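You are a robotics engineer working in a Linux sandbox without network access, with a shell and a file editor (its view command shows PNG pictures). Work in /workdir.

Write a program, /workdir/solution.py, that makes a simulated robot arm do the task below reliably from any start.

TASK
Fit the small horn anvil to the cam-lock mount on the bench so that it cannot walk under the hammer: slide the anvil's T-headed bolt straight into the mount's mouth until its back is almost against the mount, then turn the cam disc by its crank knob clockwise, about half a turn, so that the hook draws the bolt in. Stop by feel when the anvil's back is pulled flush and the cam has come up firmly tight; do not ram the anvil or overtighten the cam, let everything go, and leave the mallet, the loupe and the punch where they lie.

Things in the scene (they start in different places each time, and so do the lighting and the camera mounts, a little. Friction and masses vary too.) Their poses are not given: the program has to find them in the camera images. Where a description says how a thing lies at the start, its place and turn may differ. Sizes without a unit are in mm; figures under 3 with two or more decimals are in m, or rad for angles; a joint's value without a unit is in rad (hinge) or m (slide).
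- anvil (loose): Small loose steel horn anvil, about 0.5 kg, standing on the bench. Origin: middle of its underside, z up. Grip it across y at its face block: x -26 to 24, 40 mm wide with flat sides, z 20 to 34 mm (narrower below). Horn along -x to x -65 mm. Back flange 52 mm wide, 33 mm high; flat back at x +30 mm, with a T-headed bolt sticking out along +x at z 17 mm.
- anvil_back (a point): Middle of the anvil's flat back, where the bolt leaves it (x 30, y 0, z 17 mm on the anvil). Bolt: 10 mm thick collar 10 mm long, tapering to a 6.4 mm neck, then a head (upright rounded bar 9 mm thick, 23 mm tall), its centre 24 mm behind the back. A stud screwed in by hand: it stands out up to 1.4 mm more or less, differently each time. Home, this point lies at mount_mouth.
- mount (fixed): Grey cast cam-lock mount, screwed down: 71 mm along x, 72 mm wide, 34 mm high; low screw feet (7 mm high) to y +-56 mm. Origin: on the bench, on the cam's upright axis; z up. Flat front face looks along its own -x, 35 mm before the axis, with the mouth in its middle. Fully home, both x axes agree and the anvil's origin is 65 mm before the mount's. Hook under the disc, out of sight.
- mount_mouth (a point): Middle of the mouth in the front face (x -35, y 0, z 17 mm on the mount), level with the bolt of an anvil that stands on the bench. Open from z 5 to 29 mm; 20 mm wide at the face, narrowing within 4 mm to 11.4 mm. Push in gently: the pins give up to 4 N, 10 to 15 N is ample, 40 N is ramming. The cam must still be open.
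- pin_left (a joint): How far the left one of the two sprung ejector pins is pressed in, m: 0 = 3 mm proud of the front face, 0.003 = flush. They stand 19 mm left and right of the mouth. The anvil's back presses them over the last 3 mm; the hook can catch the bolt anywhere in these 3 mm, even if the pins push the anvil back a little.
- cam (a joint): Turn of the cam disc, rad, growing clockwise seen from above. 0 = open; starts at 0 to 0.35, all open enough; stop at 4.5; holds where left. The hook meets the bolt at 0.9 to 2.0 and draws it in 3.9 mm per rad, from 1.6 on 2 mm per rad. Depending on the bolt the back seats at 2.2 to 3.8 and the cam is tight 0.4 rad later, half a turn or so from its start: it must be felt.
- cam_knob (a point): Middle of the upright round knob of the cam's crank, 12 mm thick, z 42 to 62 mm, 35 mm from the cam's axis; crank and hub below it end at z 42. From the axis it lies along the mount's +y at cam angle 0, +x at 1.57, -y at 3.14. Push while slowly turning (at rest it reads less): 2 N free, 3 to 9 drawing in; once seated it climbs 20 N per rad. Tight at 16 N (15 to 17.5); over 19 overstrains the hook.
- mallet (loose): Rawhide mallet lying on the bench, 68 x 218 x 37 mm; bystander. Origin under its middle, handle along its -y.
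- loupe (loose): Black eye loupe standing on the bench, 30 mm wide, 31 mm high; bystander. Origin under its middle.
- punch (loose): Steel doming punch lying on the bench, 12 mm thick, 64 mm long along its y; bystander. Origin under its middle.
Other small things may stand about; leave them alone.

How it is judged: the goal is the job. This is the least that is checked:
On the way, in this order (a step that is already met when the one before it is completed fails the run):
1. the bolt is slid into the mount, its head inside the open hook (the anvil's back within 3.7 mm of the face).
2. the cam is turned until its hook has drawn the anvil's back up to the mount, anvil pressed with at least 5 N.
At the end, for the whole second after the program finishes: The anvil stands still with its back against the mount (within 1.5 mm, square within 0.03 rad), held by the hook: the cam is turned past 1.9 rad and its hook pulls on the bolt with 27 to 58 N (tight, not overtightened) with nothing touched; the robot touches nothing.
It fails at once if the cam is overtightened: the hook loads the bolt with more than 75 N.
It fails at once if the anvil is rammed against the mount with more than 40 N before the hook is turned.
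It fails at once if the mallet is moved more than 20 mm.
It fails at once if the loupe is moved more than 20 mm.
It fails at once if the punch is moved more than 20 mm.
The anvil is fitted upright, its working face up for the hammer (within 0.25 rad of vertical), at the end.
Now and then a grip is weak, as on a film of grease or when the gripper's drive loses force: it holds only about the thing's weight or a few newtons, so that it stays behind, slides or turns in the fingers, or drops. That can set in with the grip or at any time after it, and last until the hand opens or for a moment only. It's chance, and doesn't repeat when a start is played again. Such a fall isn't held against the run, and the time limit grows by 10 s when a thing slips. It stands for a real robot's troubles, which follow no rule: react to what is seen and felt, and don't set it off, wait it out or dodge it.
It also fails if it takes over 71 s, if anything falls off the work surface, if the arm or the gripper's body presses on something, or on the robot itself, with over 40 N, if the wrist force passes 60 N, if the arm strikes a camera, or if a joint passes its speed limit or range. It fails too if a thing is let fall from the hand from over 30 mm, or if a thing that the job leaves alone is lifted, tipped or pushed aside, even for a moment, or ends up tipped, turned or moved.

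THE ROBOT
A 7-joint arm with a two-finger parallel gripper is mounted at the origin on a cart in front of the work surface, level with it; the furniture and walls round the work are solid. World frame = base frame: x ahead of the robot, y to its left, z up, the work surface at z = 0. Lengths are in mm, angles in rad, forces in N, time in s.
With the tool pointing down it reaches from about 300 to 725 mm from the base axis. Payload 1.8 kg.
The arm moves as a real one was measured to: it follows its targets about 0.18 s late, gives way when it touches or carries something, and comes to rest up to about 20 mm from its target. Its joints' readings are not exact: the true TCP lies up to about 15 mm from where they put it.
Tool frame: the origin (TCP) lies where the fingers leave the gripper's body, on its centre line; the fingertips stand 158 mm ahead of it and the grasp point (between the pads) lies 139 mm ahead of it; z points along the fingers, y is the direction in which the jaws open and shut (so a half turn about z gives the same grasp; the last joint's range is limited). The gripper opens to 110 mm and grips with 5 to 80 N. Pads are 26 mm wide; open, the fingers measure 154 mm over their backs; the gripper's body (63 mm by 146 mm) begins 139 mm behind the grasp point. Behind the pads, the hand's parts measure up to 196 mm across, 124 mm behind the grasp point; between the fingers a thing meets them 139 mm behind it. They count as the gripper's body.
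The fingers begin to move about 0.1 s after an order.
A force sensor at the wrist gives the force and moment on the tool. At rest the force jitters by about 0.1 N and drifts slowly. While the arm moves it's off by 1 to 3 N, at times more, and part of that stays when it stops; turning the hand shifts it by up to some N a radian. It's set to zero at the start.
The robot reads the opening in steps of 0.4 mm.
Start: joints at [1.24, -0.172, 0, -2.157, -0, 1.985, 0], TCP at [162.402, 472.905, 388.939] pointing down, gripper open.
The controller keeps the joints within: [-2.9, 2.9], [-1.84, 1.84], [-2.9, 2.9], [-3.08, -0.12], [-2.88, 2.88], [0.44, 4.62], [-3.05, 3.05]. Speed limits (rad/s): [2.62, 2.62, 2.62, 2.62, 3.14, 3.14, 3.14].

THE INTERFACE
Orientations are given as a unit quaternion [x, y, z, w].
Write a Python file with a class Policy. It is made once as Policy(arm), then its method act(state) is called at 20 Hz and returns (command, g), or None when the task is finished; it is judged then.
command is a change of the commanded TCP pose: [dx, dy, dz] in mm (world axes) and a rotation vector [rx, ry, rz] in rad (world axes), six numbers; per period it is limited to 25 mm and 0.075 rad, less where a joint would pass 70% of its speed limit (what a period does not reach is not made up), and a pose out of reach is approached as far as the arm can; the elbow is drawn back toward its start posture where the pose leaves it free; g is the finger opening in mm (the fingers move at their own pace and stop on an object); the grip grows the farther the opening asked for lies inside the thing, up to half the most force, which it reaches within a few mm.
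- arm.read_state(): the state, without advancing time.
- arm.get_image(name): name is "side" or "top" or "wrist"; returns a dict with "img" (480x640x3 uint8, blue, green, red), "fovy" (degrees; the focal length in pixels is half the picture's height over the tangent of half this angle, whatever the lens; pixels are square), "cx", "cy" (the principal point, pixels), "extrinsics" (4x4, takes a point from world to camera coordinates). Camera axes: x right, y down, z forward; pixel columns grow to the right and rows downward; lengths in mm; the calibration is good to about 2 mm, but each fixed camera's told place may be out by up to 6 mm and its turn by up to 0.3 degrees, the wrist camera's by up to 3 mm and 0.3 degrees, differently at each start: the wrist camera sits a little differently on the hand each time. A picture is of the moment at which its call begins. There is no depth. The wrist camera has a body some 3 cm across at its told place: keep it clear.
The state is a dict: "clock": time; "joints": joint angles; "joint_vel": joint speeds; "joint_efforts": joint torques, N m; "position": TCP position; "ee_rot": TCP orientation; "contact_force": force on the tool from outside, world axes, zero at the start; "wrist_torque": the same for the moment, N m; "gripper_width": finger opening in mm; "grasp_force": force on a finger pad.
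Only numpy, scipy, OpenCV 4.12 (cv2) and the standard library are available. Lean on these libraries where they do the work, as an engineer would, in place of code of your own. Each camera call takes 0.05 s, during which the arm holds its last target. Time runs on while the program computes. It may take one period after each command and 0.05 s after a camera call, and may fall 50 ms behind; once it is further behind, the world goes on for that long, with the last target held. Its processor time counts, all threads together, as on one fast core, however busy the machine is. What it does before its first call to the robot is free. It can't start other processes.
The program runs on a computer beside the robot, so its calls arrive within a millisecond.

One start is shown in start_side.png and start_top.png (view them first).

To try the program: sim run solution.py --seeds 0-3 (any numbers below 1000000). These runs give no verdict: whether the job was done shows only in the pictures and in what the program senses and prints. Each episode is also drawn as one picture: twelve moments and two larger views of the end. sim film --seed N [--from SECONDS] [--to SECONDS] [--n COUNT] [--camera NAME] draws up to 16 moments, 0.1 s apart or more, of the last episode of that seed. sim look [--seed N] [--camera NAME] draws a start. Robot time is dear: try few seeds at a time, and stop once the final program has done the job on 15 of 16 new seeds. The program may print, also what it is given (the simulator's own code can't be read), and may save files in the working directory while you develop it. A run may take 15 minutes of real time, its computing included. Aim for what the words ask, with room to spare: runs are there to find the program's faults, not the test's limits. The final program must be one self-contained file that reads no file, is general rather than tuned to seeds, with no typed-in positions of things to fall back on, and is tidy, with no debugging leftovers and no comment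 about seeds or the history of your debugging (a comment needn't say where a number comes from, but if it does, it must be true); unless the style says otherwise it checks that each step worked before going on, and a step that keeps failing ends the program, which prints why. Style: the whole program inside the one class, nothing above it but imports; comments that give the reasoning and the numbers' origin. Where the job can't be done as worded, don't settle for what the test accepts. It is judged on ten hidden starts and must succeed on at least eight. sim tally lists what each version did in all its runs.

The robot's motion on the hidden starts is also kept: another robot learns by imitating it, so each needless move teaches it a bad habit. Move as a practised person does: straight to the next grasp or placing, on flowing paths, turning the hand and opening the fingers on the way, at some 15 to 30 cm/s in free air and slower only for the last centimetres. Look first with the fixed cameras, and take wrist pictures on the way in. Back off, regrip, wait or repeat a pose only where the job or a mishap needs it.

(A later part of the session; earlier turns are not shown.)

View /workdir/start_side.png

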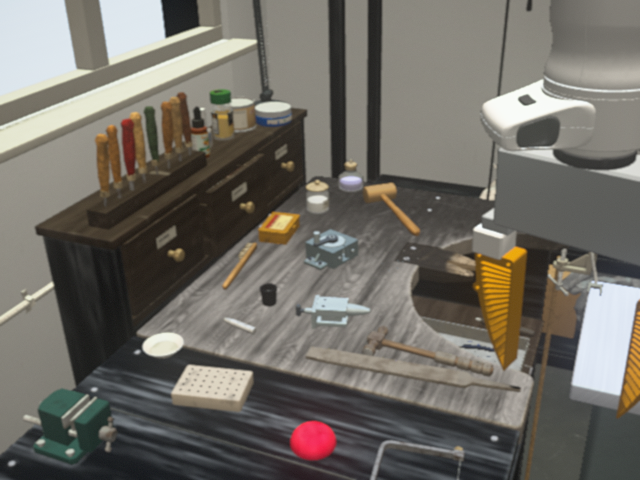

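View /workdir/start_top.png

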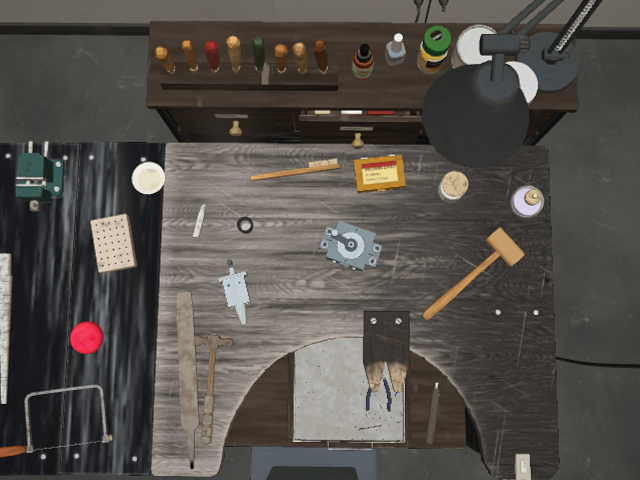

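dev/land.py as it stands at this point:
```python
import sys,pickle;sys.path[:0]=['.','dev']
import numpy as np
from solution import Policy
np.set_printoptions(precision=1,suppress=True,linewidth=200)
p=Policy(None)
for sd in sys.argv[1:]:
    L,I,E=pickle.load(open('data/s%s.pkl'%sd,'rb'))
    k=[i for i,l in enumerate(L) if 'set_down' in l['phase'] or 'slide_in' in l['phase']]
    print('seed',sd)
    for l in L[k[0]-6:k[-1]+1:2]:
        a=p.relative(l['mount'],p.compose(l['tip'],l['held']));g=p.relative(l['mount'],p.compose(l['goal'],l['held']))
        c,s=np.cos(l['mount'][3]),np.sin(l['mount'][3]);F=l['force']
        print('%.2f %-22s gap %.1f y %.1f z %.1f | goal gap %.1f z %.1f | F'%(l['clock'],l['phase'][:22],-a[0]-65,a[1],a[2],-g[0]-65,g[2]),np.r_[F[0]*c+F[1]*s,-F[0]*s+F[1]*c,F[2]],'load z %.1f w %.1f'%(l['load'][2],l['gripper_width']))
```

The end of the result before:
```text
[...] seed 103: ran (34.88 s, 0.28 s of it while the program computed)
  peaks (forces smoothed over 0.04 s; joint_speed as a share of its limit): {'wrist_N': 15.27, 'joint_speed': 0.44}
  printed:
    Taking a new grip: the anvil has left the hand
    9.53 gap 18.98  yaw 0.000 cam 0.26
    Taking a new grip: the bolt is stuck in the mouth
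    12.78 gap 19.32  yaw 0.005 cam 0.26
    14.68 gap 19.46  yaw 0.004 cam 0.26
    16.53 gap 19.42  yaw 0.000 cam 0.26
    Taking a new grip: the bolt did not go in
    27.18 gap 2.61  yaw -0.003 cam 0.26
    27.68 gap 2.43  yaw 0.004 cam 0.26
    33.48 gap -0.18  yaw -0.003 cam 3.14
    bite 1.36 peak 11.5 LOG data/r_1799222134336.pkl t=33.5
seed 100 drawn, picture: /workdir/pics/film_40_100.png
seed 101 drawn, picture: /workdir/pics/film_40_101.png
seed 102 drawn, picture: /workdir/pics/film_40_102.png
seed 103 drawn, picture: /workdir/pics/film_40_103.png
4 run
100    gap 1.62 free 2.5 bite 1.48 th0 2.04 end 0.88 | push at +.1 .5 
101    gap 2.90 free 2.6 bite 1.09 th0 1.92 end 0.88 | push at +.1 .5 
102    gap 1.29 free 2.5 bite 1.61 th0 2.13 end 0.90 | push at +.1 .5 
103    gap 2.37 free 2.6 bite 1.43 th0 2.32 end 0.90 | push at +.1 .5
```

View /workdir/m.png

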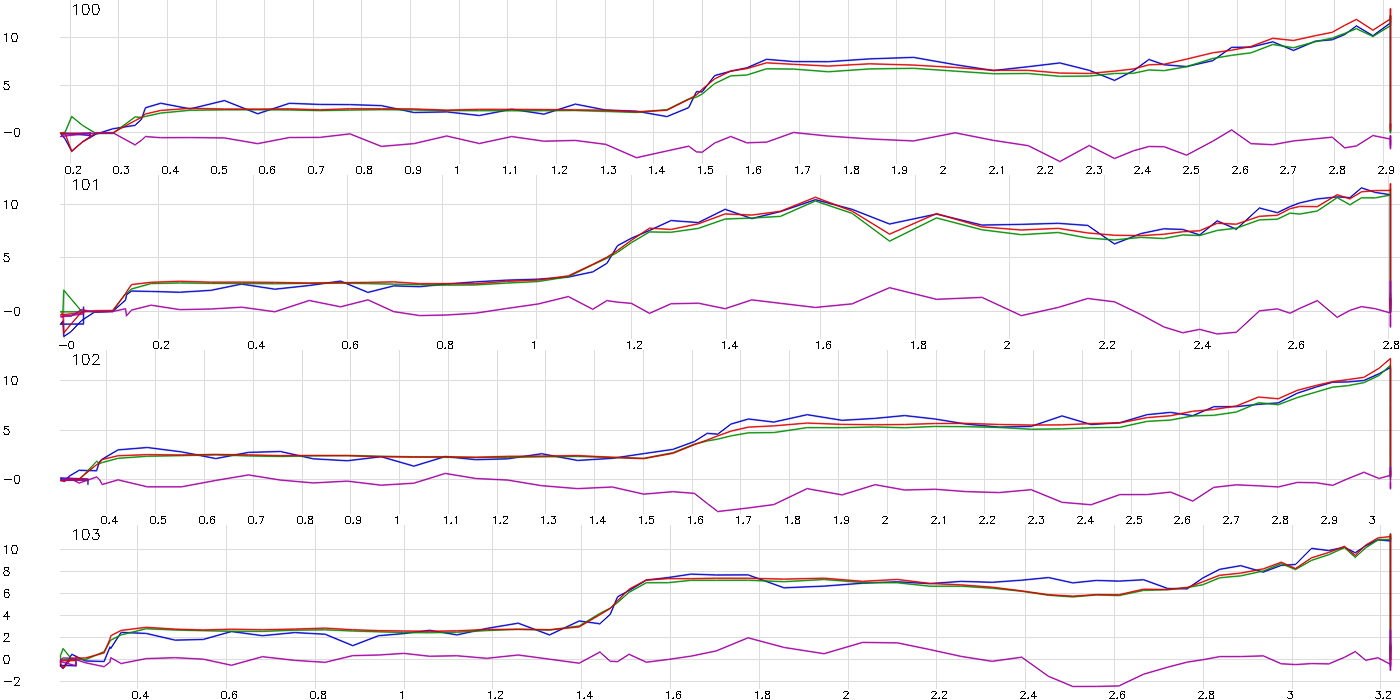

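```bash
cd /workdir && python3 dev/land.py 103 | cut -c1-130 | head -75; python3 dev/show.py 103 | head -100; python3 -c "
import cv2
m=cv2.imread('m2.png');cv2.imwrite('m2.png',m[:1600])"
```

View /workdir/m2.png

```text
seed 103
8.13 pick/settle/wait       gap 26.0 y -1.0 z 10.8 | goal gap 24.4 z 8.9 | F [-0.5 -0.2 -0.5] load z 0.0 w 63.9
8.23 pick/wait              gap 25.9 y -0.1 z 9.1 | goal gap 24.4 z 8.9 | F [-0.2  0.  -0.3] load z 0.0 w 63.9
8.33 pick/wait              gap 25.5 y 0.5 z 8.9 | goal gap 24.4 z 8.9 | F [-0.1  0.2 -0.4] load z 0.0 w 54.8
8.53 slide_in/push_in       gap 24.7 y -0.9 z 6.2 | goal gap 22.7 z 6.3 | F [-0.5  0.8  2.8] load z 2.9 w 37.8
8.63 slide_in/push_in       gap 24.6 y -0.9 z 6.2 | goal gap 19.8 z 6.3 | F [-1.5  0.3  2. ] load z 3.6 w 37.8
8.73 slide_in/push_in       gap 24.1 y -0.7 z 6.4 | goal gap 15.9 z 6.3 | F [-1.5 -0.3 -1.8] load z 4.0 w 37.8
8.83 slide_in/push_in       gap 22.0 y -0.1 z 6.3 | goal gap 12.4 z 6.3 | F [-2.3  0.1 -3.5] load z 3.7 w 37.8
8.93 slide_in/push_in       gap 18.1 y 0.4 z 6.3 | goal gap 9.5 z 6.3 | F [-5.4 -0.7  0.2] load z 4.0 w 37.8
9.03 slide_in/push_in       gap 17.7 y 0.2 z 6.5 | goal gap 7.3 z 6.3 | F [-5.7 -0.2 -1. ] load z 4.3 w 37.8
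9.13 slide_in/push_in       gap 17.3 y 0.1 z 6.7 | goal gap 5.6 z 6.3 | F [-9.1  0.7  0.2] load z 4.5 w 37.8
9.23 slide_in/push_in       gap 16.9 y -0.0 z 6.9 | goal gap 4.1 z 6.3 | F [-10.4   0.3   0.4] load z 4.5 w 37.8
9.33 slide_in/push_in       gap 16.6 y -0.1 z 7.1 | goal gap 2.7 z 6.3 | F [-12.6   0.8   1. ] load z 4.5 w 37.8
9.43 slide_in/push_in       gap 16.4 y -0.2 z 7.2 | goal gap 16.4 z 6.3 | F [-14.2   1.    1.2] load z 4.5 w 37.8
9.58 let_go_and_look/open_h gap 18.6 y 0.2 z 4.6 | goal gap 17.9 z 5.0 | F [-7.7  1.3 -2.1] load z 0.0 w 37.8
9.68 let_go_and_look/open_h gap 19.5 y 0.1 z 3.6 | goal gap 17.9 z 5.0 | F [-0.4  0.5  0. ] load z 0.0 w 46.9
9.78 let_go_and_look/travel gap 17.7 y -1.1 z 3.0 | goal gap 17.9 z 9.7 | F [-0.2 -0.1  0.4] load z 0.0 w 62.0
9.88 let_go_and_look/travel gap 17.3 y -0.6 z 3.2 | goal gap 17.9 z 21.4 | F [-0.2  0.1 -0.6] load z 0.0 w 63.9
9.98 let_go_and_look/travel gap 15.8 y -1.1 z 7.2 | goal gap 17.9 z 38.6 | F [ 0.8 -0.  -0.3] load z 0.0 w 63.9
10.08 let_go_and_look/travel gap 16.4 y -0.6 z 17.4 | goal gap 17.9 z 53.2 | F [ 0.6  0.2 -1. ] load z 0.0 w 63.9
10.18 let_go_and_look/travel gap 17.2 y 0.1 z 33.9 | goal gap 17.9 z 63.8 | F [0.1 0.6 0.4] load z 0.0 w 63.9
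10.28 let_go_and_look/travel gap 15.9 y -0.6 z 50.9 | goal gap 17.9 z 70.4 | F [ 0.1 -0.5  1.4] load z 0.0 w 63.9
10.38 let_go_and_look/travel gap 16.1 y -0.3 z 62.6 | goal gap 17.9 z 73.0 | F [0.6 0.4 0.4] load z 0.0 w 63.9
10.48 let_go_and_look/wait   gap 16.7 y -0.0 z 68.9 | goal gap 17.9 z 73.0 | F [-0.   0.2  0.2] load z 0.0 w 63.9
10.63 let_go_and_look        gap 14.8 y 1.3 z 72.7 | goal gap 16.2 z 73.5 | F [-0.1  0.1  0.5] load z 0.0 w 63.9
10.78 pick/travel            gap 14.7 y 1.5 z 72.7 | goal gap 16.5 z 65.3 | F [-0.3  0.4 -0.1] load z 0.0 w 63.9
10.93 pick/travel            gap 15.3 y 1.4 z 71.6 | goal gap 17.6 z 42.4 | F [-0.3  0.1  1. ] load z 0.0 w 63.9
11.03 pick/travel            gap 16.5 y 1.2 z 64.7 | goal gap 17.6 z 27.4 | F [-0.5 -0.4  2.3] load z 0.0 w 63.9
11.13 pick/travel            gap 16.7 y -0.4 z 50.1 | goal gap 17.6 z 16.2 | F [ 0.8 -0.2  0.7] load z 0.0 w 63.9
11.23 pick/travel            gap 18.5 y -0.4 z 31.0 | goal gap 17.6 z 8.9 | F [ 0.1  0.3 -1. ] load z 0.0 w 63.9
11.33 pick/travel            gap 20.3 y 1.0 z 16.8 | goal gap 17.6 z 5.5 | F [-0.7  0.8 -1.7] load z 0.0 w 63.9
11.43 pick/settle/wait       gap 18.3 y -0.0 z 10.2 | goal gap 17.6 z 5.3 | F [ 0.6  0.4 -0.5] load z 0.0 w 63.9
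11.53 pick/wait              gap 18.5 y -0.1 z 7.1 | goal gap 17.6 z 5.3 | F [ 0.1  0.4 -0.2] load z 0.0 w 63.9
11.63 pick/wait              gap 19.2 y 0.1 z 5.9 | goal gap 17.6 z 5.3 | F [-0.1  0.1 -0.4] load z 0.0 w 63.9
11.73 pick/wait              gap 19.0 y 0.3 z 5.9 | goal gap 17.6 z 5.3 | F [-0.3  5.7  2.8] load z 0.0 w 40.1
11.93 slide_in/push_in       gap 19.6 y -1.1 z 4.4 | goal gap 15.8 z 3.9 | F [-0.4  1.3  1.4] load z 3.2 w 37.8
12.03 slide_in/push_in       gap 19.3 y -1.0 z 4.5 | goal gap 12.7 z 3.9 | F [-2.6  0.1  0.6] load z 4.0 w 37.8
12.13 slide_in/push_in       gap 19.1 y -1.0 z 4.7 | goal gap 9.9 z 3.9 | F [-3.9 -0.7 -1.5] load z 4.4 w 37.8
12.23 slide_in/push_in       gap 18.8 y -1.1 z 4.9 | goal gap 7.6 z 3.9 | F [-5.5 -1.1 -2. ] load z 4.5 w 37.8
12.33 slide_in/push_in       gap 18.4 y -1.3 z 5.1 | goal gap 5.8 z 3.9 | F [-8.3 -0.8 -0.8] load z 4.5 w 37.8
12.43 slide_in/push_in       gap 18.1 y -1.5 z 5.2 | goal gap 4.3 z 3.9 | F [-10.2  -0.2   0.2] load z 4.5 w 37.8
12.53 slide_in/push_in       gap 17.8 y -1.5 z 5.3 | goal gap 2.9 z 3.9 | F [-11.8  -0.2   0.5] load z 4.5 w 37.8
12.63 slide_in/push_in       gap 17.5 y -1.5 z 5.5 | goal gap 1.5 z 3.9 | F [-13.5  -0.7   0.7] load z 4.5 w 37.8
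12.78 slide_in/back_off/trav gap 18.1 y -1.6 z 5.4 | goal gap 22.6 z 3.6 | F [-13.9   0.6   0.9] load z 4.5 w 37.8
12.88 slide_in/back_off/trav gap 19.5 y -1.4 z 4.6 | goal gap 28.6 z 3.6 | F [-4.4 -0.1 -1.7] load z 4.5 w 37.8
12.98 slide_in/back_off/trav gap 20.7 y -1.8 z 4.6 | goal gap 34.3 z 3.6 | F [ 2.2  0.6 -4.9] load z 4.5 w 37.8
13.08 slide_in/back_off/trav gap 24.6 y -2.3 z 4.5 | goal gap 37.0 z 3.6 | F [ 2.9 -0.3 -4.2] load z 4.5 w 37.8
13.18 slide_in/back_off/sett gap 31.3 y -2.0 z 4.7 | goal gap 37.0 z 3.6 | F [ 1.3  0.3 -4. ] load z 4.5 w 37.8
13.28 slide_in/back_off/sett gap 34.8 y -2.2 z 4.7 | goal gap 37.0 z 3.6 | F [ 1.6 -0.4 -3.6] load z 4.5 w 37.8
13.38 slide_in/push_in       gap 35.1 y -1.8 z 4.8 | goal gap 36.1 z 3.6 | F [ 0.4  0.2 -4.3] load z 2.1 w 37.8
13.48 slide_in/push_in       gap 35.1 y -1.7 z 4.7 | goal gap 33.5 z 3.6 | F [ 0.6 -0.4 -3.5] load z 1.8 w 37.8
13.58 slide_in/push_in       gap 35.1 y -1.6 z 4.4 | goal gap 29.6 z 3.6 | F [-0.2 -1.  -1.5] load z 2.0 w 37.8
13.68 slide_in/push_in       gap 34.6 y -1.2 z 4.2 | goal gap 25.2 z 3.6 | F [-1.7 -1.1 -1.1] load z 2.4 w 37.8
13.78 slide_in/push_in       gap 33.2 y -0.5 z 4.0 | goal gap 20.7 z 3.6 | F [-2.6 -0.7 -1.9] load z 2.7 w 37.8
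13.88 slide_in/push_in       gap 30.2 y 0.0 z 3.9 | goal gap 16.4 z 3.6 | F [-3.5 -0.6 -1.8] load z 2.9 w 37.8
13.98 slide_in/push_in       gap 25.5 y 0.3 z 4.0 | goal gap 12.6 z 3.6 | F [-2.7  0.4 -3.4] load z 2.8 w 37.8
14.08 slide_in/push_in       gap 20.1 y 0.7 z 3.9 | goal gap 9.7 z 3.6 | F [-4.5 -0.5 -0. ] load z 3.0 w 37.8
14.18 slide_in/push_in       gap 19.7 y 0.6 z 4.1 | goal gap 7.4 z 3.6 | F [-5.7 -0.  -1.1] load z 3.3 w 37.8
14.28 slide_in/push_in       gap 19.3 y 0.5 z 4.3 | goal gap 5.7 z 3.6 | F [-8.8  0.5  0.2] load z 3.9 w 37.8
14.38 slide_in/push_in       gap 19.0 y 0.3 z 4.5 | goal gap 4.2 z 3.6 | F [-10.6   1.    0.7] load z 4.5 w 37.8
14.48 slide_in/push_in       gap 18.6 y 0.2 z 4.8 | goal gap 2.8 z 3.6 | F [-12.8   1.5   1.3] load z 4.5 w 37.8
14.58 slide_in/push_in       gap 18.3 y 0.1 z 4.9 | goal gap 18.3 z 3.6 | F [-14.3   1.2   1.7] load z 4.5 w 37.8
14.73 slide_in/back_off/trav gap 18.8 y 0.3 z 5.0 | goal gap 25.8 z 3.8 | F [-9.   0.1 -1. ] load z 4.5 w 37.8
14.83 slide_in/back_off/trav gap 20.3 y 0.2 z 4.4 | goal gap 31.8 z 3.8 | F [ 0.5  1.1 -4.5] load z 4.5 w 37.8
14.93 slide_in/back_off/trav gap 22.5 y -0.4 z 4.1 | goal gap 36.2 z 3.8 | F [ 2.8 -0.1 -5.1] load z 4.5 w 37.8
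15.03 slide_in/back_off/sett gap 29.7 y 0.1 z 4.1 | goal gap 37.0 z 3.8 | F [ 1.5  0.  -5.2] load z 4.5 w 37.8
15.13 slide_in/push_in       gap 35.4 y -0.4 z 4.2 | goal gap 36.7 z 3.8 | F [ 0.4  0.3 -4.3] load z 2.3 w 37.8
15.23 slide_in/push_in       gap 36.4 y -0.5 z 4.3 | goal gap 35.1 z 3.8 | F [ 0.7 -0.1 -3.3] load z 2.0 w 37.8
15.33 slide_in/push_in       gap 36.4 y -0.4 z 4.2 | goal gap 31.6 z 3.8 | F [ 0.3 -0.2 -2.4] load z 2.0 w 37.8
15.43 slide_in/push_in       gap 36.3 y -0.5 z 4.1 | goal gap 27.4 z 3.8 | F [-1.4  0.2 -0.4] load z 2.4 w 37.8
15.53 slide_in/push_in       gap 36.0 y -0.4 z 4.2 | goal gap 23.0 z 3.8 | F [-3.1 -0.1 -0.9] load z 2.8 w 37.8
15.63 slide_in/push_in       gap 34.2 y -0.4 z 4.1 | goal gap 18.5 z 3.8 | F [-4.   0.3 -1.5] load z 3.0 w 37.8
15.73 slide_in/push_in       gap 29.4 y -0.3 z 4.2 | goal gap 14.4 z 3.8 | F [-2.5 -0.6 -2.2] load z 3.2 w 37.8
15.83 slide_in/push_in       gap 23.1 y 0.0 z 4.2 | goal gap 11.1 z 3.8 | F [-2.  -0.  -2.8] load z 3.1 w 37.8
15.93 slide_in/push_in       gap 19.8 y 0.4 z 4.3 | goal gap 8.5 z 3.8 | F [-4.7 -0.8 -1.6] load z 3.4 w 37.8
0.38 pick/travel [162.18 472.25 226.4    1.24] held None
3.18 pick/settle/wait [642.61 146.73  26.77   0.08] held None
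3.33 pick/wait [642.94 147.28  21.89   0.08] held None
3.63 carry/haul/travel [642.44 148.9   21.19   0.08] held [ -0.31   0.   -13.59   0.  ]
6.23 let_go_and_look/open_hand/wait [ 503.08 -223.49   35.64    0.25] held [ -0.21   0.19 -13.51  -0.  ]
6.43 let_go_and_look/travel [ 501.9  -223.18   31.26    0.25] held [ -0.21   0.19 -13.51  -0.  ]
7.13 let_go_and_look/wait [ 504.48 -223.21   81.83    0.25] held [ -0.21   0.19 -13.51  -0.  ]
7.33 let_go_and_look [ 504.41 -223.3    86.85    0.25] held [ -0.21   0.19 -13.51  -0.  ]
7.38 pick/travel [ 504.46 -223.21   86.89    0.25] held [ -0.21   0.19 -13.51  -0.  ]
8.08 pick/settle/wait [ 508.66 -221.35   31.83    0.2 ] held [ -0.21   0.19 -13.51  -0.  ]
8.18 pick/wait [ 508.57 -221.39   28.73    0.19] held [ -0.21   0.19 -13.51  -0.  ]
8.53 slide_in/push_in [ 508.82 -219.91   27.95    0.2 ] held [  1.21  -0.   -16.28   0.01]
9.53 let_go_and_look/open_hand/wait [ 516.81 -217.39   29.06    0.24] held [  0.65   0.02 -17.95   0.01]
9.73 let_go_and_look/travel [ 516.48 -218.39   27.28    0.24] held [  0.65   0.02 -17.95   0.01]
10.43 let_go_and_look/wait [ 518.19 -217.27   90.32    0.25] held [  0.65   0.02 -17.95   0.01]
10.63 let_go_and_look [ 518.27 -217.27   96.27    0.25] held [  0.65   0.02 -17.95   0.01]
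10.68 pick/travel [ 518.25 -217.15   96.25    0.25] held [  0.65   0.02 -17.95   0.01]
11.43 pick/settle/wait [ 515.11 -219.39   33.77    0.24] held [  0.65   0.02 -17.95   0.01]
11.53 pick/wait [ 514.96 -219.54   30.62    0.24] held [  0.65   0.02 -17.95   0.01]
11.88 slide_in/push_in [ 514.22 -219.08   29.37    0.24] held [  0.91   0.02 -19.54  -0.  ]
12.78 slide_in/back_off/travel [ 516.62 -219.16   30.66    0.25] held [  1.03  -0.12 -19.16   0.01]
13.13 slide_in/back_off/settle/wait [ 507.18 -222.13   29.83    0.25] held [  1.03  -0.12 -19.16   0.01]
13.33 slide_in/push_in [ 500.16 -223.76   30.01    0.25] held [  1.03  -0.12 -19.16   0.01]
14.68 slide_in/back_off/travel [ 516.05 -217.53   30.35    0.24] held [  1.01  -0.15 -18.99   0.01]
15.03 slide_in/back_off/settle/wait [ 505.05 -220.38   29.16    0.24] held [  1.01  -0.15 -18.99   0.01]
15.13 slide_in/push_in [ 499.62 -222.23   29.23    0.24] held [  1.01  -0.15 -18.99   0.01]
16.53 slide_in/back_off/travel [ 516.2  -217.76   30.48    0.24] held [  0.89  -0.2  -19.41   0.01]
16.88 slide_in/back_off/settle/wait [ 505.03 -220.11   29.13    0.24] held [  0.89  -0.2  -19.41   0.01]
16.98 put_down/back_off/travel [ 499.08 -221.74   29.05    0.24] held [  0.89  -0.2  -19.41   0.01]
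17.03 put_down/haul/travel [ 498.19 -222.13   29.11    0.24] held [  0.89  -0.2  -19.41   0.01]
19.78 put_down/set_down [639.34 149.25  38.17   0.08] held [  0.89  -0.2  -19.41   0.01]
20.28 let_go_and_look/open_hand/wait [639.27 147.45  30.23   0.08] held [  0.89  -0.2  -19.41   0.01]
20.48 let_go_and_look/travel [639.62 147.98  29.98   0.08] held [  0.89  -0.2  -19.41   0.01]
21.18 let_go_and_look/wait [641.29 147.97  91.57   0.08] held [  0.89  -0.2  -19.41   0.01]
21.38 let_go_and_look [641.02 147.61  97.12   0.08] held [  0.89  -0.2  -19.41   0.01]
21.43 pick/travel [641.06 147.42  97.1    0.08] held [  0.89  -0.2  -19.41   0.01]
22.23 pick/settle/wait [631.46 143.1   23.1    0.1 ] held [  0.89  -0.2  -19.41   0.01]
22.33 pick/wait [631.31 143.01  20.14   0.1 ] held [  0.89  -0.2  -19.41   0.01]
22.63 carry/haul/travel [630.63 144.18  19.31   0.09] held [ -0.     0.   -12.72  -0.  ]
25.28 carry/set_down [ 496.49 -221.48   24.42    0.25] held [  0.22   0.09 -12.22  -0.  ]
25.73 slide_in/push_in [ 497.93 -221.45   19.14    0.25] held [  0.47   0.11 -11.77  -0.  ]
27.18 slide_in/open_hand/wait [ 531.52 -212.88   19.35    0.25] held [  0.45   0.18 -11.67  -0.01]
27.38 go_to_knob/travel [ 532.   -212.46   19.84    0.25] held [  0.45   0.18 -11.67  -0.01]
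28.98 go_to_knob/settle/wait [ 596.67 -160.86   56.76    1.56] held [  0.45   0.18 -11.67  -0.01]
29.03 turn_cam/wait [ 595.46 -160.41   53.45    1.56] held [  0.45   0.18 -11.67  -0.01]
29.13 turn_cam [ 595.74 -160.42   51.54    1.56] held [  0.45   0.18 -11.67  -0.01]
32.58 turn_cam/open_hand/wait [ 604.62 -230.51   53.62   -1.41] held [  0.45   0.18 -11.67  -0.01]
32.78 leave_knob/travel [ 603.18 -232.02   52.92   -1.4 ] held [  0.45   0.18 -11.67  -0.01]
33.28 leave_knob/wait [ 604.19 -232.11   81.07   -1.39] held [  0.45   0.18 -11.67  -0.01]
33.48  [ 603.88 -232.03   87.26   -1.39] held [  0.45   0.18 -11.67  -0.01]
  2.38 im1 anvil [636.8  170.93 -30.38] 0.171 share 0.09 moved [  3.44   1.51 -30.38]
  2.38 im1 anvil [642.69 150.67  12.79] 0.081 share 1.00 moved [-1.11  3.12 12.79]
  2.73 im2 anvil [642.77 148.66   9.28] 0.080 share 0.99 moved [ 0.09 -2.01 -3.51]
  3.63 im3 held [642.17 147.99   7.63] 0.085 share 1.00 moved [-0.58 -1.02 -1.65]
  5.58 im4 held [ 511.32 -125.66   53.49] 0.212 share 1.00 moved [0.18 0.15 0.27]
  5.58 im4 mount [ 604.65 -193.56   11.51] 0.241 share 0.18 moved [0.23 1.24 2.23]
  5.58 im4 mount [ 598.06 -196.49    7.8 ] 0.246 share 0.98 moved [-0.49 -0.47 -1.48]
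  5.88 im5 held [ 504.78 -188.48   54.47] 0.238 share 1.00 moved [-0.13  0.05 -0.2 ]
  5.88 im5 mount [ 597.13 -197.23    6.65] 0.247 share 0.91 moved [-0.94 -0.74 -1.15]
  7.33 im6 mount [ 596.42 -198.28    5.61] 0.248 share 0.95 moved [-0.71 -1.05 -1.04]
  7.33 im6 anvil [ 503.36 -221.45   15.03] 0.168 share 0.00 moved [0.28 2.04 5.75]
  7.33 im6 anvil [ 509.95 -220.42   16.89] 0.195 share 0.91 moved [2.76 0.7  7.61]
  7.48 im7 anvil [ 509.93 -220.45   16.83] 0.195 share 0.91 moved [-0.02 -0.03 -0.05]
  7.58 im8 anvil [ 509.97 -220.43   17.07] 0.195 share 0.86 moved [0.04 0.02 0.23]
  8.48 im9 held [ 509.97 -219.37   11.65] 0.201 share 0.78 moved [ 0.15  0.33 -5.41]
  8.53 im10 mount [ 596.76 -196.9     5.47] 0.247 share 0.91 moved [ 0.34  1.37 -0.14]
  8.53 im10 held [ 510.03 -219.69   11.7 ] 0.201 share 0.78 moved [0.02 0.   0.08]
  9.53 im11 mount [ 597.82 -197.      6.11] 0.248 share 0.95 moved [ 1.06 -0.1   0.64]
  9.53 im11 held [ 517.54 -217.08   11.11] 0.249 share 0.78 moved [-0.55 -0.12 -1.68]
  10.63 im12 mount [ 596.57 -198.92    5.6 ] 0.246 share 0.95 moved [-1.25 -1.91 -0.52]
  10.63 im12 anvil [ 515.29 -219.3    14.38] 0.240 share 0.80 moved [-1.52 -1.91 -2.69]
  10.78 im13 anvil [ 516.18 -219.03   18.92] 0.242 share 0.84 moved [0.89 0.27 4.55]
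  10.93 im14 anvil [ 515.83 -219.23   17.86] 0.241 share 0.80 moved [-0.35 -0.2  -1.06]
  11.83 im15 held [ 515.38 -218.61   10.51] 0.242 share 0.78 moved [-0.28 -0.09 -7.36]
  11.88 im16 mount [ 596.85 -197.03    5.39] 0.248 share 0.93 moved [ 0.28  1.89 -0.21]
  11.88 im16 held [ 515.1  -218.82    9.82] 0.242 share 0.78 moved [-0.18 -0.02 -0.68]
  12.78 im17 mount [ 597.8  -196.98    6.06] 0.249 share 0.93 moved [0.96 0.05 0.67]
  12.78 im17 held [ 517.72 -218.85   11.48] 0.255 share 0.78 moved [ 0.16 -0.11  0.38]
  14.68 im18 mount [ 597.83 -197.09    6.04] 0.248 share 0.93 moved [ 0.03 -0.11 -0.02]
  14.68 im18 held [ 517.16 -217.44   11.31] 0.252 share 0.78 moved [-0.02 -0.04  0.18]
  16.53 im19 mount [ 597.8  -197.06    6.02] 0.248 share 0.93 moved [-0.03  0.03 -0.02]
  16.53 im19 held [ 517.19 -217.76   11.02] 0.248 share 0.78 moved [-0.1  -0.07 -0.42]
  21.38 im20 mount [ 597.8  -197.06    6.02] 0.248 share 0.00 moved [0. 0. 0.]
  21.38 im20 mount [ 575.42 -231.86    6.02] 0.188 share 0.00 moved [0. 0. 0.]
  21.38 im20 anvil [638.18 143.95   9.42] 0.095 share 0.00 moved [-1.08 -3.5  -8.44]
  21.38 im20 anvil [632.   143.4    8.82] 0.093 share 1.00 moved [-3.14  0.79 -9.05]
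  21.53 im21 anvil [632.01 143.42   8.99] 0.092 share 1.00 moved [0.02 0.02 0.17]
  21.73 im22 anvil [631.48 143.46   7.37] 0.097 share 1.00 moved [-0.53  0.04 -1.62]
  22.63 im23 held [630.65 143.99   6.61] 0.093 share 1.00 moved [-0.75 -0.35 -0.76]
  24.58 im24 held [ 501.56 -131.51   50.86] 0.238 share 1.00 moved [0.19 0.09 0.32]
  24.58 im24 mount [ 598.03 -196.45    7.8 ] 0.248 share 0.98 moved [0.23 0.61 1.78]
  24.83 im25 held [ 499.51 -182.19   52.47] 0.251 share 1.00 moved [0.01 0.05 0.18]
  24.83 im25 mount [ 597.29 -197.18    6.69] 0.248 share 0.93 moved [-0.74 -0.73 -1.11]
  25.73 im26 mount [ 596.86 -196.25    5.53] 0.249 share 0.93 moved [-0.44  0.93 -1.16]
  25.73 im26 held [ 498.34 -221.21    7.4 ] 0.248 share 1.00 moved [0.23 0.08 0.44]
  27.18 im27 mount [ 597.18 -196.51    5.86] 0.248 share 0.93 moved [ 0.32 -0.26  0.33]
  27.18 im27 held [ 531.95 -212.54    7.7 ] 0.246 share 1.00 moved [-0.04  0.06  0.1 ]
  27.68 im28 mount [ 597.   -196.64    5.73] 0.247 share 0.93 moved [-0.18 -0.12 -0.13]
  27.68 im28 anvil [ 532.2  -212.69    8.47] 0.251 share 1.00 moved [-0.8   0.1   2.74]
  33.48 im29 mount [ 596.88 -197.61    5.19] 0.245 share 0.95 moved [-0.12 -0.97 -0.54]
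```

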